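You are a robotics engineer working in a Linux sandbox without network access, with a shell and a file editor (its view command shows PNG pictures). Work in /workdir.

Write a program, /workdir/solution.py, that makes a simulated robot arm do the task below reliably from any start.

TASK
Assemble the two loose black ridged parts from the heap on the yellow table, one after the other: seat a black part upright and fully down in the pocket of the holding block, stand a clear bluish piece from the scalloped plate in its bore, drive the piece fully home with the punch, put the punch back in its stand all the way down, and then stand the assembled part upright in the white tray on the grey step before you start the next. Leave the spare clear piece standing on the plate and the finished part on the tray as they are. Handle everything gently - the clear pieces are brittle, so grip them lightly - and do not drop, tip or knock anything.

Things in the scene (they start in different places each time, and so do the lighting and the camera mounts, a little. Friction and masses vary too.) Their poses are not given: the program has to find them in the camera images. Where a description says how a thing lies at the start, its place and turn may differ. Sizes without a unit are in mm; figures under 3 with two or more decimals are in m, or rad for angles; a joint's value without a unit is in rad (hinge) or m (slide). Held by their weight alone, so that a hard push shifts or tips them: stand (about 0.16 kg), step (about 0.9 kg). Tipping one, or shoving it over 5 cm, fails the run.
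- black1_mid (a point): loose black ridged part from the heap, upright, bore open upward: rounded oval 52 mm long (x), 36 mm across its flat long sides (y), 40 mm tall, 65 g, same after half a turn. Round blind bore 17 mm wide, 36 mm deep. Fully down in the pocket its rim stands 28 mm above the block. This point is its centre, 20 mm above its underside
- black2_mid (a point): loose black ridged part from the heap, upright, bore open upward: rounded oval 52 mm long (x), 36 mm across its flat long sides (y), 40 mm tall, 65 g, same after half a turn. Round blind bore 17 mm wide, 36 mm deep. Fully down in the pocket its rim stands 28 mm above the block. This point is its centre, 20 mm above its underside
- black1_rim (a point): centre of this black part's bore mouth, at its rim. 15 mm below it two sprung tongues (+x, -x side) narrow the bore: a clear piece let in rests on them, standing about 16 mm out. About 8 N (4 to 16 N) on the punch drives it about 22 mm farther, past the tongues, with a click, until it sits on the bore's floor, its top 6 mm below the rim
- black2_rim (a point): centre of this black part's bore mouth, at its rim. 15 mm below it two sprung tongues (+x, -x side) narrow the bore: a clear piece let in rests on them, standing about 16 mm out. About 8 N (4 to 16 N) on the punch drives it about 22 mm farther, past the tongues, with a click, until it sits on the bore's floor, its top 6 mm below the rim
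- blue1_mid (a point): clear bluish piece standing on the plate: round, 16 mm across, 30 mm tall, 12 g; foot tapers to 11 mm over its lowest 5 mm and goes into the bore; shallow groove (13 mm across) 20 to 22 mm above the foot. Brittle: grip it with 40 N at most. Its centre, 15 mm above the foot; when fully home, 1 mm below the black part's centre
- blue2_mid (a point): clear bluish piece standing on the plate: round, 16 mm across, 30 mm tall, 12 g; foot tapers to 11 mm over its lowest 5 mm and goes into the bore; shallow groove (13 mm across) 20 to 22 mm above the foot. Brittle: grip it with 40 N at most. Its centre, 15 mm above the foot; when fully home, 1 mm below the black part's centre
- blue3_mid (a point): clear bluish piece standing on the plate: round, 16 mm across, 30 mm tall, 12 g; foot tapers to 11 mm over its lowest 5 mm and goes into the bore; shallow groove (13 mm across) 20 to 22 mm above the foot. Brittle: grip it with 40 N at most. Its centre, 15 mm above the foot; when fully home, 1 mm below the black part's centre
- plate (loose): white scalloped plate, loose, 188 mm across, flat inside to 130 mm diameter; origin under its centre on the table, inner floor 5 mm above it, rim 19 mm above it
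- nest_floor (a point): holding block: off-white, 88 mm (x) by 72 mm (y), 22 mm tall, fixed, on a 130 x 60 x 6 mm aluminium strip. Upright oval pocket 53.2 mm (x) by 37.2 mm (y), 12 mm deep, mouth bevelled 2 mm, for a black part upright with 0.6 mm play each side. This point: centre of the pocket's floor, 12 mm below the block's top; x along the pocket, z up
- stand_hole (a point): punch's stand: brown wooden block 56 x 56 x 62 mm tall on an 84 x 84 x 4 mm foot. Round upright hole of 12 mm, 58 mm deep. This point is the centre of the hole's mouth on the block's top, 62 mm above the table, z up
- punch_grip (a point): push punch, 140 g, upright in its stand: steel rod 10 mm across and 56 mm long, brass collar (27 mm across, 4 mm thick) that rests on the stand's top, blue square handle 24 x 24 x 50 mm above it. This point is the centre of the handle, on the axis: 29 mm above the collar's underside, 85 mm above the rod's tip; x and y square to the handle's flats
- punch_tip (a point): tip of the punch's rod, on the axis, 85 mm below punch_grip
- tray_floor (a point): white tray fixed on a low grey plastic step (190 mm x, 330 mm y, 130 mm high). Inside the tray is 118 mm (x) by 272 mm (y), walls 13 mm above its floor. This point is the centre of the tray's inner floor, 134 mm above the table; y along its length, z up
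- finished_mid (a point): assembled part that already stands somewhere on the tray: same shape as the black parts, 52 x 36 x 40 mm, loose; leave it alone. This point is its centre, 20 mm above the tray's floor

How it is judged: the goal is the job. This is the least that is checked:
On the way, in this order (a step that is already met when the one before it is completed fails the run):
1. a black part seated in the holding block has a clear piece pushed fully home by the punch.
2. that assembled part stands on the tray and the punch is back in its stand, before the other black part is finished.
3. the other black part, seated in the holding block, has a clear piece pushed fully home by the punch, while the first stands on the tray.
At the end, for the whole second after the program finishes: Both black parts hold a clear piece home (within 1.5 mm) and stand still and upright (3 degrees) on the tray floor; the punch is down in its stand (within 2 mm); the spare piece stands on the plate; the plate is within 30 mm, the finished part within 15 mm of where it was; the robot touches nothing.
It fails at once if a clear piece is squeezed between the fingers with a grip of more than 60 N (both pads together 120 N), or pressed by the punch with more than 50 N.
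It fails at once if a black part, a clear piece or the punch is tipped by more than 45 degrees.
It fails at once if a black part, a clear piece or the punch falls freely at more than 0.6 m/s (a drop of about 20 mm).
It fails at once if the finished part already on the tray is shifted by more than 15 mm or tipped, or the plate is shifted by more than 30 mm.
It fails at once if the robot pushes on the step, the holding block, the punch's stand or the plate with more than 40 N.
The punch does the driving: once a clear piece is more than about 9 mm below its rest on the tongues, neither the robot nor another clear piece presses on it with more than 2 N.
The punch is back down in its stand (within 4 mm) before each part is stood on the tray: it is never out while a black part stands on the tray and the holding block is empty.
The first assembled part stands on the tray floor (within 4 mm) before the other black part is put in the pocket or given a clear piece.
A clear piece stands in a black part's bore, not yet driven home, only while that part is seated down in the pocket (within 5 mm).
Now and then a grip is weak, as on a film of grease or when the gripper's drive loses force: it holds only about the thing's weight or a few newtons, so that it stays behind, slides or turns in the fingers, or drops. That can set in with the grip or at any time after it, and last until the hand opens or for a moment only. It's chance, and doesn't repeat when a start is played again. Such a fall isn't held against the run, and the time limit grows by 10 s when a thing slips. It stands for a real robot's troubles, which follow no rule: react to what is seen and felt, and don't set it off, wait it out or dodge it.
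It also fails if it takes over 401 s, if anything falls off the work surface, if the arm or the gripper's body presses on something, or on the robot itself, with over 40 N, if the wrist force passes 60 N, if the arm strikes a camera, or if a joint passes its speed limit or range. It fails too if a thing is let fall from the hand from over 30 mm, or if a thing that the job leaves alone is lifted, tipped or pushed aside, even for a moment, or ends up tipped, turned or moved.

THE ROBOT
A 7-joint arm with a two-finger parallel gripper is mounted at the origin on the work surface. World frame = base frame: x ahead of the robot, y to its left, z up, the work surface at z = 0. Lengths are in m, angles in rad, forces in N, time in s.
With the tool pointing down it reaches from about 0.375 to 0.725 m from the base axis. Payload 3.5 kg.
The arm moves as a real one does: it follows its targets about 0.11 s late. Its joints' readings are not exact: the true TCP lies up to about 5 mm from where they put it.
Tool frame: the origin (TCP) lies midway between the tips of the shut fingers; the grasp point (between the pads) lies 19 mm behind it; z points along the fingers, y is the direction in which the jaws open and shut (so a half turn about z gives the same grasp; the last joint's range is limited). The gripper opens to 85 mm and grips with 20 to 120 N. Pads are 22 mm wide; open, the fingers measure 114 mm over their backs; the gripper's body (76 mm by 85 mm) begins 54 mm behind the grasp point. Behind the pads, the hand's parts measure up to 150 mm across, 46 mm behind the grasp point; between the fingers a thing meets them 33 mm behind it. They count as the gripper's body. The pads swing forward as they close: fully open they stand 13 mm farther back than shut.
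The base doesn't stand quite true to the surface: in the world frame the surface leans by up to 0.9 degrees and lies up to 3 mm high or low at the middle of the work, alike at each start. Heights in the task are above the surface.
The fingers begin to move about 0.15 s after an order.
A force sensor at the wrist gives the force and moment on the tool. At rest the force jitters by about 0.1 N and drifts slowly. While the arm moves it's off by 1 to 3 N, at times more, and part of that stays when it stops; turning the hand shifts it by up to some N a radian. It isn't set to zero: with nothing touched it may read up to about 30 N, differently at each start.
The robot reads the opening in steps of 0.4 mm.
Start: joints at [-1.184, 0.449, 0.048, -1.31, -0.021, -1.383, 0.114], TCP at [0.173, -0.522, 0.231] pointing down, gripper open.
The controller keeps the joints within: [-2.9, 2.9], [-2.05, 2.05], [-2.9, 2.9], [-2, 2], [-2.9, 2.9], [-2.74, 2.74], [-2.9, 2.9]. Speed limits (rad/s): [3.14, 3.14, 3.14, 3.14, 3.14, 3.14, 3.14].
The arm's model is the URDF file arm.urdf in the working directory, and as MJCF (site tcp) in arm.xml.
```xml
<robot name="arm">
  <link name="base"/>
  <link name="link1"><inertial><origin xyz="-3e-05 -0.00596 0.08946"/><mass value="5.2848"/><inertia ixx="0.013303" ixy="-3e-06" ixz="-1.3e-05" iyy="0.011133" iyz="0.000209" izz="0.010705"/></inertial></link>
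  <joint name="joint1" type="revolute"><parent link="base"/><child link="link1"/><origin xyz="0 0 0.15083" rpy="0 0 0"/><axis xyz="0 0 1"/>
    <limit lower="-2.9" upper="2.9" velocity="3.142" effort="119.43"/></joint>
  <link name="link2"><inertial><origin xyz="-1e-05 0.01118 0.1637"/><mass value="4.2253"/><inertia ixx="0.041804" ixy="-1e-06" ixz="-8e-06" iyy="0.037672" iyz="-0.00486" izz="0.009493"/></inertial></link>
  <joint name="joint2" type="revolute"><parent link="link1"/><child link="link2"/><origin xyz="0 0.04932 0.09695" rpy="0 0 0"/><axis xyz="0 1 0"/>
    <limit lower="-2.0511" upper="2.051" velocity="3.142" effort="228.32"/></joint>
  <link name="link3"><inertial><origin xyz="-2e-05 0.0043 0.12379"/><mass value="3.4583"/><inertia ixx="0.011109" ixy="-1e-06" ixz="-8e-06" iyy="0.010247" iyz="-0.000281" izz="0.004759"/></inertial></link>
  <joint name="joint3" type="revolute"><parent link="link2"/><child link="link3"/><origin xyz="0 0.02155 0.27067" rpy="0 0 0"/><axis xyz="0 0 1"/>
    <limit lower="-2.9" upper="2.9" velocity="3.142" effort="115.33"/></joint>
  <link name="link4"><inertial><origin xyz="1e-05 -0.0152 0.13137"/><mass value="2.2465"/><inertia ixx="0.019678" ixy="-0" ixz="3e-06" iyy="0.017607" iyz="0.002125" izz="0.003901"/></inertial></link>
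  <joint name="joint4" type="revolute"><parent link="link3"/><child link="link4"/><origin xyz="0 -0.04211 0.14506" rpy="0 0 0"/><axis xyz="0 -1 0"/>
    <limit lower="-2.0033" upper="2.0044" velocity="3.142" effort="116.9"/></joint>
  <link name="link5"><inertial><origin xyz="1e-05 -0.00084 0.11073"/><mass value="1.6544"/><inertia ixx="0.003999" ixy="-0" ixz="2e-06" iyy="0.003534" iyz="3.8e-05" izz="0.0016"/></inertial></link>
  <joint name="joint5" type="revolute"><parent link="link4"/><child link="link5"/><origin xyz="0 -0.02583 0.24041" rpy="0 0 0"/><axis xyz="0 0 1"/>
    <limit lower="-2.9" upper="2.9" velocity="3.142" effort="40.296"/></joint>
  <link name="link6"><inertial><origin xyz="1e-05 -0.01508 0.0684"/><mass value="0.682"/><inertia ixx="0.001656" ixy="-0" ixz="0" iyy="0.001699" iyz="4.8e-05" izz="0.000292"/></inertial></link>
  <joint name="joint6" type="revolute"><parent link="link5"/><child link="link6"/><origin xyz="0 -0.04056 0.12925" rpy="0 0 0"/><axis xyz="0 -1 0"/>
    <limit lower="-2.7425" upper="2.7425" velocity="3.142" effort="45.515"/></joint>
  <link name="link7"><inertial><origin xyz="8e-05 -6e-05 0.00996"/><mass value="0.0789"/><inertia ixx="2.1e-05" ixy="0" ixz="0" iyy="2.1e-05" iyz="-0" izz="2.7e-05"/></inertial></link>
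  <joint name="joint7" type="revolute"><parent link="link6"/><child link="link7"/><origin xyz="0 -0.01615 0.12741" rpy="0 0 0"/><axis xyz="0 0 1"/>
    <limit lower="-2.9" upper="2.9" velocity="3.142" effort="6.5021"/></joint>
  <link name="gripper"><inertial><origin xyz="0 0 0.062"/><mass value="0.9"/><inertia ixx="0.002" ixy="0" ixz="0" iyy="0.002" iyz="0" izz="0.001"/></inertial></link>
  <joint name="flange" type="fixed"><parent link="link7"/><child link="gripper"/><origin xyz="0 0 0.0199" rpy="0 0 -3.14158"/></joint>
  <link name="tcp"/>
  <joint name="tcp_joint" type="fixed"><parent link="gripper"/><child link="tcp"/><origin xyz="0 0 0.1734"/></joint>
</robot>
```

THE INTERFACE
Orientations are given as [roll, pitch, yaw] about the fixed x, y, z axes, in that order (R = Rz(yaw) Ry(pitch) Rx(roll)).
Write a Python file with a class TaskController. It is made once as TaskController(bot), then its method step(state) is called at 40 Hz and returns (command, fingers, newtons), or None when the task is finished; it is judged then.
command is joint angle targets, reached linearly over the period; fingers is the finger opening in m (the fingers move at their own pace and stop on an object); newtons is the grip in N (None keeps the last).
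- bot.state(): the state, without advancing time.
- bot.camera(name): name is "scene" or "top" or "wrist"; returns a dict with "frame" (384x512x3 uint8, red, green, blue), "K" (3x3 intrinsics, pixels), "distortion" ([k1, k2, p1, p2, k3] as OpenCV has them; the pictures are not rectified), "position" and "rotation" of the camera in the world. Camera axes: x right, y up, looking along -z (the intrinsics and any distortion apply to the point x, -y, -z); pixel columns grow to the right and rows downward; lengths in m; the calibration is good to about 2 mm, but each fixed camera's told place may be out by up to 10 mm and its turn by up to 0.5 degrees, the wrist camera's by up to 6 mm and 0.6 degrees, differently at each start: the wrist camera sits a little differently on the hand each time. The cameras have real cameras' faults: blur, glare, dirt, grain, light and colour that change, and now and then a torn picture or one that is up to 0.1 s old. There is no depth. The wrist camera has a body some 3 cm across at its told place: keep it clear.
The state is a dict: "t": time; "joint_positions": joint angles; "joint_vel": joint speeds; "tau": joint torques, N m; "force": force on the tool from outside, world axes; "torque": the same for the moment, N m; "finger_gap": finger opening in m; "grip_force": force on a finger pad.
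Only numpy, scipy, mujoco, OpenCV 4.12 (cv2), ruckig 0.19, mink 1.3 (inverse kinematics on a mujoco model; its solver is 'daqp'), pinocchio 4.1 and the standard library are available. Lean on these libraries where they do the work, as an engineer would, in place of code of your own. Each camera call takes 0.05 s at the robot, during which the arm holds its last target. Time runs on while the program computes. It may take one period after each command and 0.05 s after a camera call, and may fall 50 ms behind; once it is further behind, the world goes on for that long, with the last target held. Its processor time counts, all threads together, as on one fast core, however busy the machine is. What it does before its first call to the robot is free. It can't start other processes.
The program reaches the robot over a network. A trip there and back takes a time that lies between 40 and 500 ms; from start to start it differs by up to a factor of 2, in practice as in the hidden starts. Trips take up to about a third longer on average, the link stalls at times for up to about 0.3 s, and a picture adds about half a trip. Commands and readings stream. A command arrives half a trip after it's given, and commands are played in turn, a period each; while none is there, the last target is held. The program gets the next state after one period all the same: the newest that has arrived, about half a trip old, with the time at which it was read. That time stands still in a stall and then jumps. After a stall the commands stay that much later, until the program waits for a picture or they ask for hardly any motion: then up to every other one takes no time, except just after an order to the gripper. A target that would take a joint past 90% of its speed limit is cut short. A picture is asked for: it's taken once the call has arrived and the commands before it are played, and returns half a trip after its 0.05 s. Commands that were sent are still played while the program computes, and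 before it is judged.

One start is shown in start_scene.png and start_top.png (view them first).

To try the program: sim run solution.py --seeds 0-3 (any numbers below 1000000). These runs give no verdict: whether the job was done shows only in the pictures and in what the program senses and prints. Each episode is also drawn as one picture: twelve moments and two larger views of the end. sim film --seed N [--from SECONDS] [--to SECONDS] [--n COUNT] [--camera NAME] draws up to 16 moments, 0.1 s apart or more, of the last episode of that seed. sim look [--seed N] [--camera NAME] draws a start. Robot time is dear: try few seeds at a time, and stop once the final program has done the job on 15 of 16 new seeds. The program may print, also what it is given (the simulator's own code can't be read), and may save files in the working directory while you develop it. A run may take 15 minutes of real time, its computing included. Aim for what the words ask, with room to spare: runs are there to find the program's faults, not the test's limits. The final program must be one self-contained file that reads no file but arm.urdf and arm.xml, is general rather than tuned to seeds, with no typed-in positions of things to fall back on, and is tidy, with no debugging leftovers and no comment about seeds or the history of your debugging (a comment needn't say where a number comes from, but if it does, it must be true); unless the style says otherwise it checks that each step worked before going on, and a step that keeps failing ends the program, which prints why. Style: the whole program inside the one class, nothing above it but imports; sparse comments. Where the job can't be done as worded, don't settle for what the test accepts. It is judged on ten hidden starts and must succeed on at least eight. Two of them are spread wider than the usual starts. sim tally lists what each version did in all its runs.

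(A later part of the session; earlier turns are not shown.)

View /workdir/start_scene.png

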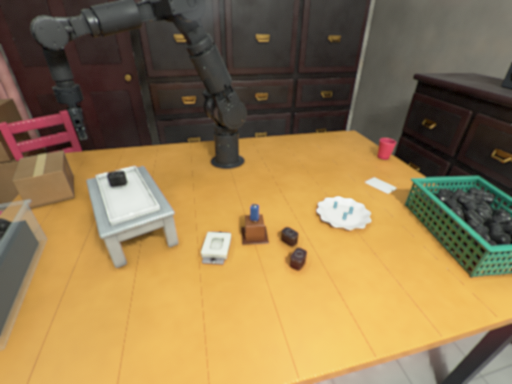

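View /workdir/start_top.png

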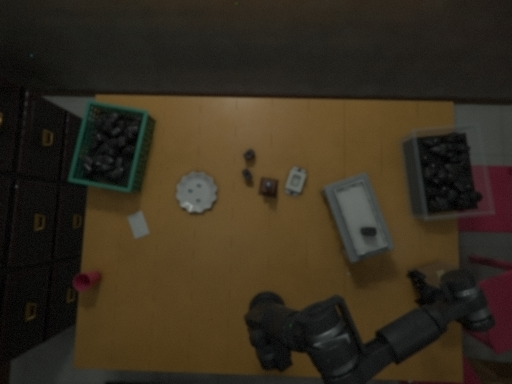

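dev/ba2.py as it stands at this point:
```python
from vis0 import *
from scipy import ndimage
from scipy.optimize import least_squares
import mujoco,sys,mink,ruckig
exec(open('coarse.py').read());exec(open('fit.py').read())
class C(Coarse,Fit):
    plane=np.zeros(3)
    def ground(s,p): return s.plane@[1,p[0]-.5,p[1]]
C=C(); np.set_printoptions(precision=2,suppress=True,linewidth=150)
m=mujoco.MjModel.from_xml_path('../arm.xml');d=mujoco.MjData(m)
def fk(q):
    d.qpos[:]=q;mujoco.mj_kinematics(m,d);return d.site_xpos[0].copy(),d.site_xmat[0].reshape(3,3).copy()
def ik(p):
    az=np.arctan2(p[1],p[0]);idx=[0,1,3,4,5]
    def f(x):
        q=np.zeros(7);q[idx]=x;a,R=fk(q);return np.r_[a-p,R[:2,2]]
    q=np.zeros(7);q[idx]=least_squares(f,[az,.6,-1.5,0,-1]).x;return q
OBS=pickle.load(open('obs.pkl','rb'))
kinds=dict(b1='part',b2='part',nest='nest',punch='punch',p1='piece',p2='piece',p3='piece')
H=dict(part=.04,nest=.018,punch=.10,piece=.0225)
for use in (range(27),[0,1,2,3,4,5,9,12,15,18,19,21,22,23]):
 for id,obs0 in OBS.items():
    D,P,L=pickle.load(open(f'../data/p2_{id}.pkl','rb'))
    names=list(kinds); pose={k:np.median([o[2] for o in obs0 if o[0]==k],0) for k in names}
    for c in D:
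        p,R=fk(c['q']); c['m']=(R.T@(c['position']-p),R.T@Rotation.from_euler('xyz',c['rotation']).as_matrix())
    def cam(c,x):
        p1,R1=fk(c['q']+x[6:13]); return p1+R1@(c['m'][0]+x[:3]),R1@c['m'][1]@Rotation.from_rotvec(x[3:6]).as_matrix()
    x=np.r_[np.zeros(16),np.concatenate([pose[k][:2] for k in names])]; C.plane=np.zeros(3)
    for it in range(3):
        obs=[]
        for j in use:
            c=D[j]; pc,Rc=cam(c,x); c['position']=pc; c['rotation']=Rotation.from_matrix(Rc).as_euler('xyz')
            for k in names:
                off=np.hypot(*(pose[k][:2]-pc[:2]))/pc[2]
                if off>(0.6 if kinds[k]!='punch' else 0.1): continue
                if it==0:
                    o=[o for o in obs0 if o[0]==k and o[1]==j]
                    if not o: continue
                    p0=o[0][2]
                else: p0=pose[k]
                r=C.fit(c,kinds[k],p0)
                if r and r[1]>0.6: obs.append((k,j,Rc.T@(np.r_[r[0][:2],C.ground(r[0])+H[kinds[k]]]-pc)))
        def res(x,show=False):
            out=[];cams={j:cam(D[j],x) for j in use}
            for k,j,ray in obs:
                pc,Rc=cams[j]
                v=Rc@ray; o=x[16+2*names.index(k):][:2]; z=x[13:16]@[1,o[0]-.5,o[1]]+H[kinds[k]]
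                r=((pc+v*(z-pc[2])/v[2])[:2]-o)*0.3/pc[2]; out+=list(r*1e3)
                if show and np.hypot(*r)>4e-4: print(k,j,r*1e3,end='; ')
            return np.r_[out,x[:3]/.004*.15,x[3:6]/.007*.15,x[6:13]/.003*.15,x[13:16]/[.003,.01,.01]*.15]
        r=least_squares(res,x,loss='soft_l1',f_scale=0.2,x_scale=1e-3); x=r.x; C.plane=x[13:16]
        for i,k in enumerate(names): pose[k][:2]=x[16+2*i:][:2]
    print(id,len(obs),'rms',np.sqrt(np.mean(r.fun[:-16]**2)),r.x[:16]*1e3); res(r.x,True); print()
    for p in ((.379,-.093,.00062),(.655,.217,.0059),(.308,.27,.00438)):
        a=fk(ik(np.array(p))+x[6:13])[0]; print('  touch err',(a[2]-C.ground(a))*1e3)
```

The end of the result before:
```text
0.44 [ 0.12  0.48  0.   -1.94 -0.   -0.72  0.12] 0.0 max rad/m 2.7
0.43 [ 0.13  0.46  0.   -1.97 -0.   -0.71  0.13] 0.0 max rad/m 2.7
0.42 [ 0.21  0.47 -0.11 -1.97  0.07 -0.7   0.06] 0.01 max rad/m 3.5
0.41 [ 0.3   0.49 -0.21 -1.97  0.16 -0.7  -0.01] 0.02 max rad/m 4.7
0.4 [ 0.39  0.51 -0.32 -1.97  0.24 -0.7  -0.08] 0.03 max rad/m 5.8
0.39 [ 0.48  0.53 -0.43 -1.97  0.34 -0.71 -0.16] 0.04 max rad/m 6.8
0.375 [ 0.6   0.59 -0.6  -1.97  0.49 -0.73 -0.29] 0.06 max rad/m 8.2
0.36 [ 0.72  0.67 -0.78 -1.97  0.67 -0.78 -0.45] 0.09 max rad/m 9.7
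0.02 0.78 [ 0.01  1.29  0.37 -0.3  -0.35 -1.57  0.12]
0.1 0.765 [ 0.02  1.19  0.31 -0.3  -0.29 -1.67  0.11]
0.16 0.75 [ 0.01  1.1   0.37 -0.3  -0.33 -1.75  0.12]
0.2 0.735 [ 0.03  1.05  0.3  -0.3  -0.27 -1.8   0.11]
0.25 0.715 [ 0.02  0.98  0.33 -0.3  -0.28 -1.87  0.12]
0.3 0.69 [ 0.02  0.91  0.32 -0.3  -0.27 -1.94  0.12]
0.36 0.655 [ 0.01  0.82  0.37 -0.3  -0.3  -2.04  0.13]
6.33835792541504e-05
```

```bash
cd /workdir/dev; python - <<'E'
s=open('ba2.py').read()
s=s[:s.index("    for p in ((.379")]+'''
    for top in (.020,.022,.024,.026,.028,.030):
        C.SHAPES=dict(C.SHAPES,nest=((0.044,0.036),40,top,0.003,(0.3,-0.3,-1)))
        R=[C.fit(D[j],'nest',pose['nest']) for j in (0,1,2,9,17,18,19,20,21,22,23,24,25)]
        R=[r for r in R if r and r[1]>0.4]
        print(top,len(R),np.mean([r[1] for r in R]).round(3),np.std([r[0][:2] for r in R],0)*1e3)
    C.SHAPES=dict(C.SHAPES,nest=((0.044,0.036),40,.022,0.003,(0.3,-0.3,-1)))
'''
s=s.replace("for use in (range(27),[0,1,2,3,4,5,9,12,15,18,19,21,22,23]):","for use in (range(27),):")
exec(s)
E
```

```text
39628 49 rms 0.09485473706909145 [ 2.66 -4.09  0.74  3.6  -8.17 -0.09 -0.    2.39 -0.22 -3.84  2.52 -1.34 -0.55  0.4   5.7  11.3 ]
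punch 2 [-0.   -0.47]; 
0.02 12 0.798 [0.52 0.52]
0.022 12 0.867 [0.14 0.16]
0.024 12 0.901 [0.27 0.37]
0.026 12 0.878 [0.24 0.72]
0.028 12 0.82 [0.29 1.22]
0.03 12 0.763 [0.39 1.62]
38868 47 rms 0.0693270984325828 [ 4.57 -1.85 -1.5   0.42  2.53  9.57 -0.    2.66  0.59 -4.22  2.41 -0.52 -1.16  0.1   7.47 10.63]

0.02 12 0.804 [1.13 1.39]
0.022 12 0.852 [1.12 1.2 ]
0.024 12 0.836 [1.17 1.1 ]
0.026 12 0.772 [1.2  1.16]
0.028 12 0.679 [1.24 1.31]
0.03 10 0.672 [0.88 1.62]
```

```bash
cd /workdir; cat > solution.py <<'E'
import cv2
import mink
import mujoco
import numpy as np
import ruckig
from scipy.ndimage import gaussian_filter1d
from scipy.optimize import least_squares
from scipy.spatial.transform import Rotation


class TaskController:
    """Assembles the two parts, guided by the wrist camera and the force sensor.

    Work is done in the table's frame (z = 0 on the surface). A hand pose is
    [x, y, z, yaw, tilt about x, tilt about y]; a thing's pose is [x, y, yaw].
    """

    DT = 0.025
    OPEN = 0.085
    LEAD = 0.002  # how far a target may run ahead of the arm near contact
    POCKET, TRAY = 0.010, 0.134

    # Outlines: half sizes, superellipse power, top, bottom, colour that rises outward.
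    SHAPES = {
        "part": ((0.026, 0.018), 3.6, 0.040, 0.0, (1, 0.3, -0.6)),
        "nest": ((0.044, 0.036), 40, 0.022, 0.004, (0.3, -0.3, -1)),
        "punch": ((0.012, 0.012), 6, 0.113, 0.068, (1, 0, -1)),
        "piece": ((0.008, 0.008), 2, 0.030, 0.005, (1, 0, 0)),
        "step": ((0.095, 0.165), 60, 0.130, 0.118, (0.7, 0, -1)),
    }
    # Matched filters: colour map, height, size, corner radius, surround, symmetry.
    FILTERS = {
        "part": ("black", 0.035, (0.053, 0.038), 0.012, 0.010, np.pi),
        "nest": ("pale", 0.012, (0.130, 0.066), 0.008, 0.012, np.pi),
        "punch": ("blue", 0.105, (0.026, 0.026), 0.005, 0.008, np.pi / 2),
        "piece": ("cyan", 0.018, (0.016, 0.016), 0.008, 0.006, 0),
        "plate": ("white", 0.015, (0.180, 0.180), 0.090, 0.020, 0),
        "step": ("pale", 0.130, (0.190, 0.330), 0.005, 0.020, np.pi),
    }
    # Obstacles: size, corner radius, top.
    SOLIDS = {
        "part": [((0.052, 0.036), 0.010, 0.040)],
        "nest": [((0.088, 0.072), 0.0, 0.022), ((0.130, 0.060), 0.0, 0.014)],
        "punch": [((0.034, 0.034), 0.017, 0.119), ((0.080, 0.080), 0.040, 0.062)],
        "piece": [((0.016, 0.016), 0.008, 0.030)],
        "plate": [((0.188, 0.188), 0.094, 0.019)],
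        "step": [((0.200, 0.340), 0.0, 0.147)],
    }
    # Grasps: width, opening before it, fingertip height on the thing, newtons.
    GRASPS = {
        "part": (0.036, 0.052, 0.019, 40),
        "piece": (0.016, 0.030, 0.018, 20),
        "punch": (0.024, 0.042, 0.071, 70),
    }

    class Failure(Exception):
        pass

    class Thing:
        def __init__(self, kind, pose, base=0.0):
            self.kind, self.pose, self.base = kind, np.array(pose, float), base

    def __init__(self, bot):
        cv2.setNumThreads(1)
        self.model = mujoco.MjModel.from_xml_path("arm.xml")
        self.model.jnt_range[3] = (-1.96, -0.25)
        self.model.jnt_range[6] = (-2.86, 2.86)
        self.data = mujoco.MjData(self.model)
        self.ik_config = mink.Configuration(self.model)
        self.ik_limits = [mink.ConfigurationLimit(self.model)]
        self.ik_hand = mink.FrameTask("tcp", "site", 1.0, 0.5)
        self.ik_elbow = mink.PostureTask(self.model, cost=[0, 0, 0.003, 0, 0, 0, 0])
        self.ik_elbow.set_target(np.zeros(7))
        # Camera shift (3) and turn (3), joint offsets (7), table height and lean (3).
        self.cal = np.zeros(16)
        self.things, self.held = [], None
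        self.opening, self.newtons = self.OPEN, 20
        self.bot = bot
        self.state = bot.state()
        self.q = np.array(self.state["joint_positions"])
        self.pose = self.hand_pose(self.q)
        self.job = self.run()

    def step(self, state):
        self.state = state
        try:
            next(self.job)
        except StopIteration:
            return None
        except self.Failure as why:
            print(f"Stopped at {state['t']:.0f} s: {why}")
            return None
        return self.q.copy(), self.opening, self.newtons

    # ---- kinematics

    def fk(self, q):
        self.data.qpos[:] = q
        mujoco.mj_kinematics(self.model, self.data)
        return self.data.site_xpos[0].copy(), self.data.site_xmat[0].reshape(3, 3).copy()

    @staticmethod
    def table(cal):
        rot = Rotation.from_rotvec([cal[14], cal[15], 0]).as_matrix()
        middle = np.array([0.5, 0, 0])
        return middle + [0, 0, cal[13]] - rot @ middle, rot

    def tool(self, q, cal):
        origin, lean = self.table(cal)
        p, rot = self.fk(q + cal[6:13])
        return lean.T @ (p - origin), lean.T @ rot

    def hand_pose(self, q):
        p, rot = self.tool(q, self.cal)
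        axis = np.cross([0, 0, -1], rot[:, 2])
        tilt = axis / np.sinc(np.arccos(min(1, -rot[2, 2])) / np.pi)
        level = Rotation.from_rotvec(-tilt).as_matrix() @ rot
        azimuth = np.arctan2(p[1], p[0])
        yaw = azimuth + self.wrap(np.arctan2(level[1, 0], level[0, 0]) - azimuth)
        return np.r_[p, yaw, tilt[:2]]

    @staticmethod
    def hand_rotation(pose):
        c, s = np.cos(pose[3]), np.sin(pose[3])
        return Rotation.from_rotvec([*pose[4:], 0]).as_matrix() @ [[c, s, 0], [s, -c, 0], [0, 0, -1]]

    @staticmethod
    def wrap(angle, period=2 * np.pi):
        return (angle + period / 2) % period - period / 2

    def reachable(self, pose, limit=0.775):
        wrist = pose[:3] - 0.321 * self.hand_rotation(pose)[:, 2] - [0, 0, 0.248]
        return 0.365 < np.linalg.norm(wrist) < limit

    def command(self, pose):
        origin, lean = self.table(self.cal)
        rot = mink.SO3.from_matrix(lean @ self.hand_rotation(pose))
        self.ik_hand.set_target(mink.SE3.from_rotation_and_translation(rot, origin + lean @ pose[:3]))
        self.ik_config.update(self.q + self.cal[6:13])
        for _ in range(3):
            v = mink.solve_ik(self.ik_config, [self.ik_hand, self.ik_elbow], 1.0, "daqp", 1e-5,
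                              limits=self.ik_limits)
            self.ik_config.integrate_inplace(v, 1.0)
        q = self.ik_config.q - self.cal[6:13]
        missed = np.linalg.norm(self.ik_hand.compute_error(self.ik_config))
        if missed > 0.003 or np.abs(q - self.q).max() > 2.7 * self.DT:
            raise self.Failure(f"the arm cannot reach {np.round(pose, 3)}")
        self.q, self.pose = q, np.array(pose, float)

    # ---- motion

    @staticmethod
    def polar(pose):
        return np.r_[np.hypot(pose[0], pose[1]), np.arctan2(pose[1], pose[0]), pose[2:]]

    @staticmethod
    def cartesian(x):
        return np.r_[x[0] * np.cos(x[1]), x[0] * np.sin(x[1]), x[2:]]

    def wait(self, seconds):
        for _ in range(round(seconds / self.DT)):
            yield

    def move(self, pose, pace=1.0):
        """Sweeps round the base, so that the hand stays within the ring it can reach."""
        plan = ruckig.InputParameter(6)
        plan.current_position = list(self.polar(self.pose))
        plan.target_position = list(self.polar(pose))
        plan.max_velocity = list(pace * np.array([0.22, 0.7, 0.25, 1.6, 0.6, 0.6]))
        acceleration = pace * np.array([0.7, 1.4, 0.8, 4.0, 2.0, 2.0])
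        plan.max_acceleration, plan.max_jerk = list(acceleration), list(8 * acceleration)
        plan.synchronization = ruckig.Synchronization.Phase
        path = ruckig.Trajectory(6)
        ruckig.Ruckig(6).calculate(plan, path)
        for t in np.arange(self.DT, path.duration + self.DT, self.DT):
            self.command(self.cartesian(np.array(path.at_time(min(t, path.duration))[0])))
            yield

    @staticmethod
    def at_height(pose, z):
        return np.r_[pose[:2], z, pose[3:]]

    def move_z(self, z, pace=1.0):
        yield from self.move(self.at_height(self.pose, z), pace)

    def travel(self, pose):
        """Goes to a pose, rising over whatever is in the way."""
        start, end = self.polar(self.pose), self.polar(pose)
        path = [self.cartesian(start + s * (end - start)) for s in np.linspace(0, 1, 25)]
        floors = np.array([self.safe_height(p) for p in path])
        pace = 0.7 if self.held else 1.0
        if all(p[2] >= floor for p, floor in zip(path, floors)):
            yield from self.move(pose, pace)
            return
        yield from self.move_z(max(floors.max(), self.pose[2]), pace)
        yield from self.move(self.at_height(pose, max(floors.max(), pose[2])), pace)
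        yield from self.move(pose, pace)

    def measured(self):
        return self.tool(np.array(self.state["joint_positions"]), self.cal)[0]

    def settle(self):
        """Waits until the readings show the arm at rest on its target."""
        yield from self.wait(0.1)
        for _ in range(60):
            if np.linalg.norm(self.measured() - self.pose[:3]) < 0.0005 and \
                    np.abs(self.state["joint_vel"]).max() < 0.01:
                break
            yield

    def tare(self):
        yield from self.settle()
        forces = []
        for _ in range(8):
            forces.append(self.state["force"])
            yield
        self.zero = np.mean(forces, axis=0)

    def force(self):
        return np.array(self.state["force"]) - self.zero

    def feel_down(self, z_end, speed, limit, comply=False):
        """Lowers the hand to z_end; stops early and returns True if it meets the force limit."""
        for _ in range(round(((self.pose[2] - z_end) / 0.001 + 3) / self.DT)):
            force, z = self.force(), self.measured()[2]
            if force[2] > limit:
                return True
            if z < z_end + 0.0003:
                return False
            pose = self.pose.copy()
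            lowest = max(z_end, z - self.LEAD - max(force[2], 0) / 12000)
            pose[2] = min(pose[2], max(pose[2] - speed * self.DT, lowest))
            side = np.linalg.norm(force[:2])
            if comply and side > 1.5:
                pose[:2] += force[:2] / side * min((side - 1.5) * 0.0003, 0.002) * self.DT
            self.command(pose)
            yield
        return True

    def relax(self):
        yield from self.move_z(max(self.pose[2], self.measured()[2]))

    def fingers(self, opening, speed=0.05):
        for gap in np.linspace(self.opening, opening, 2 + int(abs(opening - self.opening) / speed / self.DT)):
            self.opening = gap
            yield

    # ---- clearances

    @staticmethod
    def box_distance(points, pose, size, corner):
        c, s = np.cos(pose[2]), np.sin(pose[2])
        d = np.abs((points - pose[:2]) @ [[c, -s], [s, c]]) - (np.array(size) / 2 - corner)
        return np.linalg.norm(np.maximum(d, 0), axis=-1) + np.minimum(d.max(axis=-1), 0) - corner

    def hand_points(self, pose, opening):
        """Points on the fingers, linkage, body, camera and whatever is held."""
        half = opening / 2
        rings = [(0.011, half, 0), (0.011, half + 0.0145, 0), (0.016, half + 0.028, 0.036),
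                 (0.020, 0.075, 0.055), (0.020, 0.050, 0.052), (0.038, 0.043, 0.070)]
        points = [(i * x, j * y, -h) for x, y, h in rings for i in (-1, 0, 1) for j in (-1, 1)]
        points += [(x, y, -0.120) for x in (0.055, 0.100) for y in (-0.02, 0.02)]
        if self.held:
            x, y = self.SHAPES[self.held.kind][0]
            points += [(i * x, j * y, self.GRASPS[self.held.kind][2]) for i in (-1, 0, 1) for j in (-1, 0, 1)]
        return pose[:3] + np.array(points) @ self.hand_rotation(pose).T

    def obstacles(self, points, ignore=()):
        for thing in self.things:
            if thing is not self.held and thing not in ignore:
                for size, corner, top in self.SOLIDS[thing.kind]:
                    yield self.box_distance(points[:, :2], thing.pose, size, corner), thing.base + top

    def safe_height(self, pose):
        points = self.hand_points(pose, max(self.opening, self.state["finger_gap"]))
        floor = np.zeros(len(points))
        for distance, top in self.obstacles(points):
            floor = np.maximum(floor, top * (distance < 0.025))
        return pose[2] + (floor - points[:, 2]).max() + 0.012

    def clearance(self, pose, opening, ignore):
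        points = self.hand_points(pose, opening)
        return min(np.where(points[:, 2] < top + 0.003, distance, 1).min()
                   for distance, top in self.obstacles(points, ignore))

    def hand_at(self, xy, z, yaws, opening, ignore=()):
        """The upright hand pose with the most room, turned little where there is a choice."""
        azimuth = np.arctan2(xy[1], xy[0])
        turns = [t for t in self.wrap(np.array(yaws) - azimuth) if abs(t) < 2.3]
        poses = [np.r_[xy[:2], z, azimuth + t, 0, 0] for t in turns]
        return max(poses, key=lambda p: min(self.clearance(p, opening, ignore), 0.02)
                   - 0.001 * abs(p[3] - azimuth) - 0.0005 * abs(p[3] - self.pose[3]))

    # ---- vision

    def picture(self):
        yield from self.wait(0.35)
        shot = self.bot.camera("wrist")
        self.state = self.bot.state()
        q = np.array(self.state["joint_positions"])
        p, rot = self.fk(q)
        told = Rotation.from_euler("xyz", shot["rotation"]).as_matrix() * [1, -1, -1]
        view = {"image": shot["frame"].astype(np.float32), "K": np.array(shot["K"]),
                "distortion": np.array(shot["distortion"]), "q": q,
                "mount": (rot.T @ (shot["position"] - p), rot.T @ told)}
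        view["p"], view["R"] = self.camera_pose(view, self.cal)
        return view

    def camera_pose(self, view, cal):
        p, rot = self.tool(view["q"], cal)
        shift, turn = view["mount"]
        return p + rot @ (shift + cal[:3]), rot @ turn @ Rotation.from_rotvec(cal[3:6]).as_matrix()

    @staticmethod
    def project(view, xy, z):
        """Pixel coordinates of points, and which of them the fingers cannot hide."""
        x, y, depth = np.moveaxis((np.dstack([xy, z + 0 * xy[..., 0]]) - view["p"]) @ view["R"], -1, 0)
        x, y = x / np.maximum(depth, 0.01), y / np.maximum(depth, 0.01)
        r2 = np.minimum(x * x + y * y, 2)
        k1, k2, p1, p2, k3 = view["distortion"]
        radial = 1 + r2 * (k1 + r2 * (k2 + r2 * k3))
        K = view["K"]
        u = K[0, 0] * (x * radial + 2 * p1 * x * y + p2 * (r2 + 2 * x * x)) + K[0, 2]
        v = K[1, 1] * (y * radial + 2 * p2 * x * y + p1 * (r2 + 2 * y * y)) + K[1, 2]
        clear = (u > 3) & (u < 508) & (v > 3) & ((v < 240) | ((v < 325) & (abs(u - 256) < 70)))
        return u.astype(np.float32), v.astype(np.float32), clear

    @staticmethod
    def colour_maps(view):
        """Soft colour classes, measured against the table's colour in the same picture."""
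        if "maps" not in view:
            def ramp(x, low, high):
                return np.clip((x - low) / (high - low), 0, 1).astype(np.float32)

            image = cv2.GaussianBlur(view["image"], (0, 0), 1.0)
            r, g, b = cv2.split(image)
            sample = image[:250:4, ::4].reshape(-1, 3)
            ratio = (sample[:, 2] + 4) / (sample[:, 0] + 4)
            table = np.median(sample[ratio <= max(0.75, np.percentile(ratio, 5))], axis=0)
            tint = min((table[2] + 4) / (table[0] + 4), 0.7)
            pale = ramp((b + 4) / (r + 4), 0.65 * tint + 0.315, 0.25 * tint + 0.675)
            lit = ramp(g / table[0], 0.33, 0.55)
            slope = np.hypot(cv2.Sobel(g, -1, 1, 0), cv2.Sobel(g, -1, 0, 1))
            view["maps"] = {
                "pale": pale, "white": pale * lit, "black": pale * (1 - lit),
                "dark": ramp(g / np.percentile(g[:240], 90), 0.8, 0.2),
                "edge": ramp(slope / (g + 10), 0.1, 0.4),
                "brown": ramp((g - b + 2) / np.maximum(r - b + 2, 1), 0.46, 0.34) * ramp(r - b, 4, 12),
                "blue": ramp((b - np.maximum(g, r)) / (b + 15), 0.08, 0.25),
                "cyan": ramp((g + b - 2 * r) / (g + b + 20), 0.02, 0.12),
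            }
        return view["maps"]

    def mosaic(self, views, colour, grid, z):
        total, count = np.zeros((2, *grid.shape[:2]), np.float32)
        for view in views:
            u, v, clear = self.project(view, grid, z)
            total += clear * cv2.remap(self.colour_maps(view)[colour], u, v, cv2.INTER_LINEAR)
            count += clear
        return total / np.maximum(count, 1)

    @staticmethod
    def grid(centre, half, cell):
        x, y = (np.arange(c - h, c + h, cell) for c, h in zip(centre[:2], np.broadcast_to(half, 2)))
        return np.dstack(np.meshgrid(x, y))

    def match(self, views, kind, grid, weight, base=0.0, colour=None):
        """The best pose of a kind of thing on the grid, and its score."""
        usual, z, size, corner, surround, symmetry = self.FILTERS[kind]
        seen = self.mosaic(views, colour or usual, grid, base + z)
        cell = grid[0, 1, 0] - grid[0, 0, 0]
        n = int((np.hypot(*size) / 2 + surround) / cell) + 1
        patch = np.dstack(np.meshgrid(*[np.arange(-n, n + 1) * cell] * 2))
        best = (None, -1)
        for yaw in np.arange(0, symmetry + 0.01, np.radians(6)):
            d = self.box_distance(patch, np.array([0, 0, yaw]), size, corner)
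            inside = np.clip(0.5 - d / cell, 0, 1)
            around = np.clip(0.5 - (d - surround) / cell, 0, 1) - inside
            kernel = (inside / inside.sum() - around / around.sum()).astype(np.float32)
            score = cv2.filter2D(seen, -1, kernel, borderType=cv2.BORDER_CONSTANT) * weight
            i = np.unravel_index(score.argmax(), score.shape)
            if score[i] > best[1]:
                best = (np.r_[grid[i], yaw], score[i])
        return best

    @staticmethod
    def outline(half, power, count):
        """Evenly spaced points on a superellipse, and their normals."""
        a = (np.arange(1000) + 0.5) * np.pi / 500
        p = np.c_[np.cos(a), np.sin(a)]
        p /= np.linalg.norm(p / half, power, axis=1, keepdims=True)
        length = np.cumsum(np.linalg.norm(p - np.roll(p, 1, axis=0), axis=1))
        p = p[np.searchsorted(length, (np.arange(count) + 0.5) / count * length[-1])]
        n = np.sign(p) * np.abs(p / half) ** (power - 1) / half
        return p, n / np.linalg.norm(n, axis=1, keepdims=True)

    def contour(self, kind):
        """Model edges: points, normals, top, bottom, and which are ridges or of either sign."""
        half, power, top, bottom, _ = self.SHAPES[kind]
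        p, n = self.outline(half, power, 64)
        rows = [np.c_[p, n, np.tile([top, bottom, 0, 0], (64, 1))]]
        if kind == "part":  # the bright bevel round the bore
            rows.append(np.c_[(*self.outline((0.0102, 0.0102), 2, 40), np.tile([top, top, 1, 0], (40, 1)))])
        if kind == "nest":  # the strip sticks out at both ends
            rows[0][:, 7] = abs(p[:, 1]) < 0.032
            strip = np.c_[(*self.outline((0.065, 0.030), 40, 80), np.tile([0.006, 0, 0, 0], (80, 1)))]
            rows.append(strip[abs(strip[:, 0]) > 0.05])
        rows = np.vstack(rows)
        return rows[:, :2], rows[:, 2:4], rows[:, 4], rows[:, 5], rows[:, 6] > 0, rows[:, 7] > 0

    def fit(self, view, kind, pose, base):
        """Fits a thing's outline to the edges near a pose; returns the pose and the share that agrees."""
        points, normals, top, bottom, ridge, unsigned = self.contour(kind)
        pose, grow = np.array(pose, float), np.zeros(2)
        pixel = (view["p"][2] - base - top[0]) / view["K"][0, 0]
        for span in (5, 3, 2, 2):
            c, s = np.cos(pose[2]), np.sin(pose[2])
            p, n = points @ [[c, s], [-s, c]], normals @ [[c, s], [-s, c]]
            side_seen = ((view["p"][:2] - pose[:2] - p) * n).sum(axis=1) > 0
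            along = np.arange(-span - 3, span + 3.01, 0.25) * pixel
            xy = (pose[:2] + p + n * grow[ridge * 1, None])[:, None] + n[:, None] * along[:, None]
            u, v, clear = self.project(view, xy, base + np.where(side_seen, bottom, top)[:, None])
            colours = cv2.remap(view["image"], u, v, cv2.INTER_CUBIC)
            grey = colours.mean(axis=2)
            edge = gaussian_filter1d(colours @ np.float32(self.SHAPES[kind][4]), 3, order=1)
            edge[ridge] = -8 * gaussian_filter1d(grey, 3.5, order=2)[ridge]
            edge[unsigned] = abs(gaussian_filter1d(grey, 3, order=1))[unsigned]
            i = edge[:, 12:-12].argmax(axis=1) + 12
            before, peak, after = (edge[np.arange(len(i)), i + k] for k in (-1, 0, 1))
            bend = np.minimum(before - 2 * peak + after, -1e-6)
            offset = along[i] + 0.25 * pixel * np.clip(0.5 * (before - after) / bend, -1, 1)
            found = clear[:, len(along) // 2] & (peak > 0.05) & (peak >= np.maximum(before, after))
            if found.sum() < 20:
                return pose, 0.0
            weight = strength = found * np.clip(peak / np.median(peak[found]), 0, 1)
            A = np.c_[n, p[:, 0] * n[:, 1] - p[:, 1] * n[:, 0], ~ridge, ridge]
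            for scale in (2, 1, 0.6, 0.5):
                x = np.linalg.solve((A.T * weight) @ A + np.diag([1e-3, 1e-3, 1e-6, 2, 2]),
                                    (A.T * weight) @ offset - np.r_[0, 0, 0, 2 * grow])
                miss = (offset - A @ x) / pixel
                weight = strength / (1 + (miss / scale) ** 2) ** 2
            pose, grow = pose + x[:3], grow + x[3:]
        return pose, (found & (abs(miss) < 0.7)).mean()

    def find(self, view, thing, radius=0.025):
        """A thing's pose in a close view, or None if it is not near where it was."""
        grid = self.grid(thing.pose, radius + max(self.FILTERS[thing.kind][2]) / 2 + 0.015, 0.0015)
        weight = np.linalg.norm(grid - thing.pose[:2], axis=2) < radius
        for other in self.things:
            if other.kind == thing.kind and other is not thing:
                weight &= np.linalg.norm(grid - other.pose[:2], axis=2) > 0.02
        colour = "dark" if thing.kind == "part" and thing.base > 0 else None
        pose, score = self.match([view], thing.kind, grid, weight, thing.base, colour)
        pose, share = self.fit(view, thing.kind, pose, thing.base)
        self.trace("find", thing.kind, score, share, (pose - thing.pose) * [1e3, 1e3, 57.3])
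        return pose if score > 0.15 and share > 0.55 else None

    def trace(self, *args):
        pass

    def look(self, xy, z, turn=None, lean=0.0):
        """Takes a picture with the camera over a place, or looking at it with the hand leaning."""
        azimuth = np.arctan2(xy[1], xy[0])
        yaw = azimuth + (np.clip(self.pose[3] - azimuth, -1.6, 1.6) if turn is None else turn)
        ahead = np.array([np.cos(yaw), np.sin(yaw)])
        back = 0.03 + z * np.tan(lean) if lean else 0.075
        pose = np.r_[xy[:2] - back * ahead, z, yaw, lean * ahead[1], -lean * ahead[0]]
        self.opening = self.OPEN
        for _ in range(100):
            pose[2] = max(z, self.safe_height(pose))
            radius = np.linalg.norm(pose[:2])
            if radius > 0.38 and self.reachable(pose, 0.76):
                break
            pose[:2] *= 1.01 if radius < 0.5 else 0.99
        yield from self.travel(pose)
        return (yield from self.picture())

    def locate(self, thing, turn=None, radius=0.025):
        """Measures a thing from right above it."""
        z = thing.base + self.SHAPES[thing.kind][2] + 0.05
        for attempt in range(4):
            view = yield from self.look(thing.pose, z, turn)
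            pose = self.find(view, thing, radius)
            if pose is not None:
                centred = np.linalg.norm(pose[:2] - thing.pose[:2]) < 0.012
                thing.pose = pose
                if centred or attempt == 3:
                    return view
            elif attempt:
                turn, z = 0.9 * (-1) ** attempt, z + 0.03
        raise self.Failure(f"the {thing.kind} is not to be seen where it should be")

    # ---- finding the things and calibrating

    def survey(self):
        yield from self.move_z(0.32)
        views = []
        for azimuth in (-0.72, -0.24, 0.24, 0.72):
            c, s = np.cos(azimuth), np.sin(azimuth)
            yield from self.move(np.array([0.53 * c, 0.53 * s, 0.46, azimuth, 0.2 * s, -0.2 * c]))
            views.append((yield from self.picture()))
        grid = self.grid((0.52, 0), (0.42, 0.8), 0.004)
        radius = np.linalg.norm(grid, axis=2)
        free = (radius > 0.33) & (radius < 0.78)

        def spot(kind, least, evidence=1):
            pose, score = self.match(views, kind, grid, free * evidence)
            self.trace("spot", kind, pose, score)
            if score < least:
                raise self.Failure(f"no {kind} found on the table")
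            for size, corner, _ in self.SOLIDS[kind]:
                free[self.box_distance(grid, pose, size, corner) < 0.025] = False
            self.things.append(self.Thing(kind, pose))
            return self.things[-1]

        def nearby(colour, z, enough):
            return np.clip(cv2.blur(self.mosaic(views, colour, grid, z), (11, 11)) / enough, 0, 1)

        self.step_stool = spot("step", 0.3)
        self.plate = spot("plate", 0.3)
        self.nest = spot("nest", 0.2, nearby("edge", 0.02, 0.1))
        self.punch = spot("punch", 0.05, nearby("brown", 0.04, 0.2))
        self.parts = [spot("part", 0.15) for _ in range(2)]
        return views

    def find_pieces(self, view):
        grid = self.grid(self.plate.pose, 0.1, 0.0015)
        free = np.linalg.norm(grid - self.plate.pose[:2], axis=2) < 0.08
        self.pieces = []
        for _ in range(3):
            pose, score = self.match([view], "piece", grid, free, 0.005)
            if score < 0.2:
                raise self.Failure("fewer than three pieces found on the plate")
            free &= np.linalg.norm(grid - pose[:2], axis=2) > 0.02
            self.pieces.append(self.Thing("piece", pose, 0.005))
        self.things += self.pieces

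    def calibrate(self, views):
        """Finds the camera's mount, the joint offsets and the table from many views of the things."""
        close = [((yield from self.look(self.plate.pose, 0.17, 0.0)), None)]
        self.find_pieces(close[0][0])
        close[0] = (close[0][0], self.pieces)
        close.append(((yield from self.look(self.plate.pose, 0.08, 1.5)), self.pieces))
        for part, turn in zip(sorted(self.parts, key=lambda t: -t.pose[1]), (1.0, 0.0)):
            close.append(((yield from self.look(part.pose, 0.12, turn)), [part]))
        close.append(((yield from self.look(self.punch.pose, 0.17, 0.0)), [self.punch]))
        for turn, lean in ((1.57, 0), (1.57, 0.35), (0, -0.3), (-1.57, 0.35), (-1.57, 0)):
            close.append(((yield from self.look(self.nest.pose, 0.17, turn, lean)), [self.nest]))
        sightings = []
        for view, things in close:
            for thing in things:
                pose = self.find(view, thing, 0.03)
                if pose is not None:
                    sightings.append((thing, view, pose))
        views = views + [view for view, _ in close]
        for _ in range(2):
            self.adjust(sightings, views)
            sightings = []
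            for thing in (self.nest, *self.parts, *self.pieces):
                for view in views:
                    if np.linalg.norm(thing.pose[:2] - view["p"][:2]) < 0.6 * view["p"][2]:
                        pose, share = self.fit(view, thing.kind, thing.pose, thing.base)
                        if share > 0.65:
                            sightings.append((thing, view, pose))
        error = self.adjust(sightings, views)
        self.trace("cal", len(sightings), error * 1e3, self.cal * 1e3)
        if len(sightings) < 14 or error > 0.0005:
            raise self.Failure("the views do not agree well enough to calibrate the camera")
        self.pose = self.hand_pose(self.q)

    def adjust(self, sightings, views):
        """Bundle adjustment of the calibration and the things' places; returns the typical miss."""
        things = list(dict.fromkeys(thing for thing, _, _ in sightings))
        which = np.array([things.index(thing) for thing, _, _ in sightings])
        camera = np.array([[v is view for v in views].index(True) for _, view, _ in sightings])
        edge_height = {"part": 0.040, "nest": 0.017, "punch": 0.110, "piece": 0.018}
        z = np.array([thing.base + edge_height[thing.kind] for thing, _, _ in sightings])
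        rays = np.array([(np.r_[pose[:2], h] - view["p"]) @ view["R"] for (_, view, pose), h in zip(sightings, z)])
        spread = np.repeat([0.004, 0.007, 0.003, 0.003, 0.01], [3, 3, 7, 1, 2])

        def misses(x):
            p, rot = (np.array(a)[camera] for a in zip(*(self.camera_pose(v, x[:16]) for v in views)))
            ray = np.einsum("nij,nj->ni", rot, rays)
            hit = p[:, :2] + ray[:, :2] * ((z - p[:, 2]) / ray[:, 2])[:, None]
            miss = (hit - x[16:].reshape(-1, 2)[which]) * 0.3 / p[:, 2:]
            return np.r_[miss.ravel() / 0.00015, x[:16] / spread]

        start = np.concatenate([self.cal] + [thing.pose[:2] for thing in things])
        result = least_squares(misses, start, loss="soft_l1", f_scale=1.5, x_scale=1e-3, ftol=1e-4, max_nfev=25)
        self.cal = result.x[:16]
        for view in views:
            view["p"], view["R"] = self.camera_pose(view, self.cal)
        for thing, xy in zip(things, result.x[16:].reshape(-1, 2)):
            symmetry = self.FILTERS[thing.kind][5] or np.pi
            turns = [self.wrap(pose[2] - thing.pose[2], symmetry) for t, _, pose in sightings if t is thing]
            thing.pose = np.r_[xy, thing.pose[2] + np.median(turns)]
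        return 0.00015 * np.percentile(abs(result.fun[:-16]), 70)

    def plan_tray(self):
        """Finds the finished part and picks two free places on the tray."""
        stool = self.step_stool
        azimuth = np.arctan2(stool.pose[1], stool.pose[0])
        turn = self.wrap(stool.pose[2] - azimuth, np.pi)
        view = yield from self.look(stool.pose, 0.36, turn, 0.2)
        pose, share = self.fit(view, "step", stool.pose, 0.0)
        self.trace("step", share, (pose - stool.pose) * [1e3, 1e3, 57.3])
        if share > 0.3:
            stool.pose = pose
        grid = self.grid(stool.pose, 0.2, 0.003)
        inside = self.box_distance(grid, stool.pose, (0.118, 0.272), 0) < -0.012
        pose, score = self.match([view], "part", grid, inside, self.TRAY, "dark")
        self.trace("finished", pose, score)
        if score < 0.15:
            raise self.Failure("the finished part is not to be seen on the tray")
        self.things.append(self.Thing("part", pose, self.TRAY))
        c, s = np.cos(stool.pose[2]), np.sin(stool.pose[2])
        local = self.grid((0, 0), (0.0201, 0.0901), 0.005).reshape(-1, 2)
        places = stool.pose[:2] + local @ [[c, s], [-s, c]]
        radius = np.linalg.norm(places, axis=1)
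        cost = 0.1 * abs(local[:, 0]) + 0.02 * abs(local[:, 1]) + 0.02 * radius + (radius > 0.715) + (radius < 0.38)
        room = np.minimum(np.linalg.norm(places - pose[:2], axis=1), 0.085)
        apart = np.linalg.norm(places[:, None] - places, axis=2)
        merit = np.minimum(np.minimum(room[:, None], room), apart) - cost[:, None] - cost
        self.trace("tray", merit.max())
        return places[list(np.unravel_index(merit.argmax(), merit.shape))]

    # ---- handling

    def grasp_pose(self, thing, xy=None, base=None, yaws=None):
        _, opening, height, _ = self.GRASPS[thing.kind]
        count = {"part": 2, "punch": 4, "piece": 24}[thing.kind]
        yaws = thing.pose[2] + np.arange(count) * 2 * np.pi / count
        return self.hand_at(thing.pose, thing.base + height, yaws, opening, [thing])

    def pick(self, thing, pose):
        width, opening, height, self.newtons = self.GRASPS[thing.kind]
        self.opening = opening
        top = thing.base + self.SHAPES[thing.kind][2]
        yield from self.travel(self.at_height(pose, top + 0.013))
        yield from self.tare()
        yield from self.move(pose, 0.3)
        yield from self.settle()
        self.trace("at grasp", self.force())
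        yield from self.fingers(width - 0.004, 0.03)
        self.opening = 0.0
        yield from self.wait(0.7)
        self.trace("gripped", self.state["finger_gap"], self.state["grip_force"], self.force())
        self.held = thing
        yield from self.picture()
        yield from self.move_z(pose[2] + 0.008, 0.3)
        yield from self.picture()

    def release(self):
        thing, self.held = self.held, None
        self.opening = self.state["finger_gap"]
        yield from self.fingers(self.GRASPS[thing.kind][1], 0.04)
        yield from self.wait(0.4)
        yield from self.move_z(thing.base + self.SHAPES[thing.kind][2] + 0.015, 0.5)

    def seat(self, part):
        yield from self.locate(part)
        yield from self.pick(part, self.grasp_pose(part))
        z = self.POCKET + self.GRASPS["part"][2]
        pose = self.hand_at(self.nest.pose, z, self.nest.pose[2] + np.array([0, np.pi]), 0.052, [self.nest])
        yield from self.travel(self.at_height(pose, z + 0.016))
        yield from self.picture()
        yield from self.tare()
        hit = yield from self.feel_down(z + 0.003, 0.006, 4, True)
        hit = hit or (yield from self.feel_down(z - 0.004, 0.002, 3, True))
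        self.trace("seat", hit, (self.measured() - pose[:3]) * 1e3, self.force())
        yield from self.relax()
        part.pose, part.base = self.nest.pose.copy(), self.POCKET
        yield from self.release()
        yield from self.locate(part)

    def load(self, part):
        piece = self.pieces.pop()
        yield from self.locate(piece)
        yield from self.pick(piece, self.grasp_pose(piece))
        rest = part.base + 0.026
        z = rest + self.GRASPS["piece"][2]
        pose = self.hand_at(part.pose, z, np.arange(24) * np.pi / 12, 0.03, [part])
        yield from self.travel(self.at_height(pose, z + 0.018))
        yield from self.picture()
        yield from self.tare()
        hit = yield from self.feel_down(z + 0.002, 0.006, 2.5, True)
        hit = hit or (yield from self.feel_down(z - 0.002, 0.002, 1.5, True))
        self.trace("load", hit, (self.measured() - pose[:3]) * 1e3, self.force())
        yield from self.relax()
        piece.pose, piece.base = part.pose.copy(), rest
        yield from self.release()
        yield from self.look(part.pose, 0.1)
        return piece

    def drive(self, part, piece):
        punch = self.punch
        yield from self.locate(punch)
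        home = self.grasp_pose(punch)
        yield from self.pick(punch, home)
        yield from self.move_z(home[2] + 0.066, 0.5)
        hang = home[2] - 0.006
        z = part.base + 0.034 + hang
        pose = self.hand_at(part.pose, z, home[3] + np.arange(24) * np.pi / 12, 0.024, [part, piece])
        self.things.remove(piece)
        yield from self.travel(self.at_height(pose, z + 0.036))
        yield from self.move_z(z + 0.026, 0.5)
        yield from self.picture()
        yield from self.tare()
        hit = yield from self.feel_down(z + 0.003, 0.004, 22)
        hit = hit or (yield from self.feel_down(z - 0.008, 0.0015, 20))
        self.trace("drive", hit, (self.measured() - pose[:3]) * 1e3, self.force())
        yield from self.move_z(z + 0.02, 0.3)
        yield from self.travel(self.at_height(home, home[2] + 0.070))
        yield from self.move_z(home[2] + 0.060, 0.5)
        yield from self.picture()
        yield from self.tare()
        hit = yield from self.feel_down(home[2] + 0.050, 0.004, 3, True)
        self.trace("enter", hit, (self.measured() - home[:3]) * 1e3, self.force())
        if hit:
            raise self.Failure("missed hole")
        yield from self.move_z(home[2] + 0.004, 0.2)
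        yield from self.tare()
        hit = yield from self.feel_down(home[2] - 0.008, 0.002, 3)
        self.trace("stand", hit, (self.measured() - home[:3]) * 1e3, self.force())
        yield from self.relax()
        yield from self.release()

    def shelve(self, part, place):
        yield from self.locate(part)
        yield from self.pick(part, self.grasp_pose(part))
        yield from self.move_z(self.pose[2] + 0.012, 0.4)
        z = self.TRAY + self.GRASPS["part"][2]
        yaws = self.step_stool.pose[2] + np.arange(4) * np.pi / 2
        pose = self.hand_at(place, z, yaws, 0.052, [self.step_stool])
        yield from self.travel(self.at_height(pose, z + 0.025))
        yield from self.picture()
        yield from self.move_z(z + 0.004, 0.4)
        yield from self.tare()
        hit = yield from self.feel_down(z - 0.006, 0.002, 2.5)
        self.trace("shelve", hit, (self.measured() - pose[:3]) * 1e3, self.force())
        yield from self.relax()
        part.pose, part.base = pose[[0, 1, 3]], self.TRAY
        yield from self.release()
        yield from self.locate(part)

    def run(self):
        views = yield from self.survey()
        yield from self.calibrate(views)
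        places = yield from self.plan_tray()
        for part, place in zip(self.parts, places):
            yield from self.seat(part)
            piece = yield from self.load(part)
            yield from self.drive(part, piece)
            yield from self.shelve(part, place)
        yield from self.wait(0.5)
E
cat > dev/wrap.py <<'E'

import pickle, time, traceback
_Base = TaskController
class TaskController(_Base):
    def __init__(s, bot):
        np.set_printoptions(precision=2, suppress=True, linewidth=170)
        s.LOG=[]; s.PICS=[]; s.MSG=[]; s.id=None
        super().__init__(bot)
        s.id=int(abs(s.state['force'][0])*1e4); print('id',s.id)
    def trace(s,*a):
        m='%.1f '%s.state['t']+' '.join('%.4g'%x if isinstance(x,(float,np.floating)) else str(x) for x in a)
        s.MSG.append(m)
    def picture(s):
        v=yield from super().picture()
        s.PICS.append(dict({k:x for k,x in v.items() if k!='image'},frame=v['image'].astype(np.uint8),t=s.state['t'],held=s.held and s.held.kind,pose=s.pose.copy(),gap=s.state['finger_gap'],cal=s.cal.copy(),things=[(t.kind,t.pose.copy(),t.base) for t in s.things]))
        s.dump(False)
        return v
    def dump(s,full=True):
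        open('data/r_%d.txt'%s.id,'w').write('\n'.join(s.MSG)+'\n')
        if full: pickle.dump((np.array(s.LOG),s.PICS),open('data/r_%d.pkl'%s.id,'wb'))
        else:
            with open('data/r_%d.pics'%s.id,'ab') as f: pickle.dump((s.PICS[-1],s.LOG[getattr(s,'nlog',0):]),f)
            s.nlog=len(s.LOG)
    def step(s,st):
        try: r=super().step(st)
        except Exception:
            traceback.print_exc(); print(traceback.format_exc()); r=None
        s.LOG.append(np.r_[st['t'],s.pose[:4],s.measured(),st['force'],st['finger_gap'],st['grip_force'],s.opening,st['torque'],getattr(s,'zero',np.zeros(3))])
        if r is None:
            s.dump(); import os; os.remove('data/r_%d.pics'%s.id)
        return r
E
cat > dev/go.sh <<'E'
#!/bin/bash
cd /workdir; cat solution.py dev/wrap.py > dev/dbg.py; sim run dev/dbg.py --seeds $1 | tee dev/last.txt
E
chmod +x dev/go.sh; time dev/go.sh 2; cat data/r_*.txt
```

```text
seed 2: ran (258.39 s, 2.18 s of it while the program computed)
  peaks (forces smoothed over 0.04 s; joint_speed as a share of its limit): {'wrist_N': 23.81, 'joint_speed': 0.7}
  printed:
    id 3241
seed 2 drawn, picture: /workdir/pics/film_12_2.png
1 run
9.6 spot step [ 0.47 -0.44  1.99] 0.9513
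9.6 spot plate [0.4  0.36 0.  ] 0.8238
9.6 spot nest [ 0.46 -0.09  2.72] 0.7872
9.6 spot punch [ 0.67 -0.13  0.52] 0.2161
9.6 spot part [0.64 0.08 3.04] 0.6476
9.6 spot part [0.46 0.03 2.51] 0.6204
33.3 find piece 0.8818 1 [ 0.65 -0.93  0.  ]
33.3 find piece 0.8673 1 [-0.27  1.29 -0.  ]
33.3 find piece 0.8313 1 [0.81 0.65 0.  ]
33.3 find piece 0.8439 1 [ 6.97  2.67 -0.  ]
33.3 find piece 0.8176 0.9688 [6.27 4.22 0.  ]
33.3 find piece 0.7978 1 [6.95 3.89 0.  ]
33.3 find part 0.8179 0.8942 [   3.47   -0.32 -177.27]
33.3 find part 0.824 0.9615 [-1.64  2.17  4.68]
33.3 find punch 0.4298 0.9844 [-1.14  3.55  8.93]
33.3 find nest 0.6902 0.98 [ 5.43 -0.28  0.16]
33.3 find nest 0.6507 0.79 [ 4.59 -0.2   0.01]
33.3 find nest 0.659 0.61 [-3.39  3.7   0.05]
33.3 find nest 0.7804 0.96 [ 1.26 12.02  0.11]
33.3 find nest 0.7826 0.97 [ 0.9  11.48  0.14]
33.3 cal 26 0.06283 [ 4.17 -1.76 -1.92  1.51 -2.78 -9.44  0.    4.96 -0.69 -3.73  2.42 -1.02 -1.13  0.01  9.4  -4.08]
36.9 step 0.8125 [3.67 1.77 0.68]
36.9 finished [ 0.5  -0.44  1.47] 0.6705
36.9 tray 0.04433
39.8 find part 0.806 0.875 [  -0.13    0.07 -180.27]
43.7 at grasp [ 0.05  0.17 -0.1 ]
45.1 gripped 0.03504 40.22 [-0.02 -0.06  6.59]
56.5 seat True [ 0.06 -0.02  0.52] [-0.49  0.06  3.76]
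60.1 find part 0.4709 0.8846 [ 0.49 -0.25  0.45]
63.1 find piece 0.9129 1 [-0.07 -0.04 -0.  ]
66.4 at grasp [-0.07 -0.09  0.05]
67.8 gripped 0.01423 19.46 [-0.18  0.18  2.12]
81.6 load False [ 0.02  0.1  -1.75] [0.2  0.01 0.52]
87.3 find punch 0.4262 0.9375 [-0.63  0.62  0.17]
91.1 at grasp [ 0.58 -0.18 -0.17]
92.6 gripped 0.02336 68.61 [ 0.29 -0.09  4.8 ]
108.9 drive True [ 0.63 -0.11  0.64] [-3.74  0.28 20.15]
116.6 enter False [ 0.02  0.15 50.29] [-0.28  0.12 -0.02]
121.2 stand True [-0.02 -0.02  0.21] [-0.15  0.32  3.5 ]
126.6 find part 0.7524 0.8846 [-0.11  0.11  0.11]
130.1 at grasp [-0.34  0.49 -0.25]
131.5 gripped 0.03504 40.19 [-0.21  0.72 11.79]
143.2 shelve True [-0.06 -0.07 -0.75] [-0.03 -0.04  2.71]
146.5 find part 0.678 0.8846 [ 0.06 -0.04 -0.23]
149.1 find part 0.8322 0.9231 [-0.08 -0.21  0.29]
152.7 at grasp [0.1  0.02 0.1 ]
154.2 gripped 0.03504 40.23 [ 0.33 -0.26 11.42]
165.3 seat True [-0.01 -0.08 -0.03] [0.03 0.24 3.38]
168.8 find part 0.4885 0.8173 [ 0.05 -0.15  0.86]
171.8 find piece 0.909 1 [-0.08  0.01 -0.  ]
175.5 at grasp [-0.1   0.17  0.1 ]
176.9 gripped 0.01423 19.46 [-0.21 -0.2   2.52]
190.3 load False [ 0.02  0.01 -1.73] [0.11 0.08 0.92]
196.0 find punch 0.4327 0.9375 [ 0.06  0.07 -0.01]
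199.9 at grasp [ 0.31 -0.07 -0.17]
201.3 gripped 0.02336 68.53 [0.26 0.24 4.26]
217.6 drive True [ 0.7  -0.14  0.63] [-3.75  0.58 20.54]
225.2 enter False [-0.01 -0.02 50.22] [-0.01 -0.21 -0.16]
229.7 stand True [-0.03 -0.14  0.2 ] [ 0.13 -0.01  3.24]
235.1 find part 0.7535 0.8269 [-0.07  0.06 -0.31]
238.7 at grasp [ 0.1  -0.1   0.03]
240.1 gripped 0.03504 40.14 [-0.02  0.36 12.05]
252.0 shelve True [-0.01  0.01 -0.59] [ 0.24 -0.08  2.5 ]
255.4 find part 0.4984 0.3558 [17.6   9.71  6.78]
256.3 find part 0.6085 0.8654 [ 0.01 -0.05 -0.38]

real	7m3.732s
user	0m0.031s
sys	0m0.017s
```

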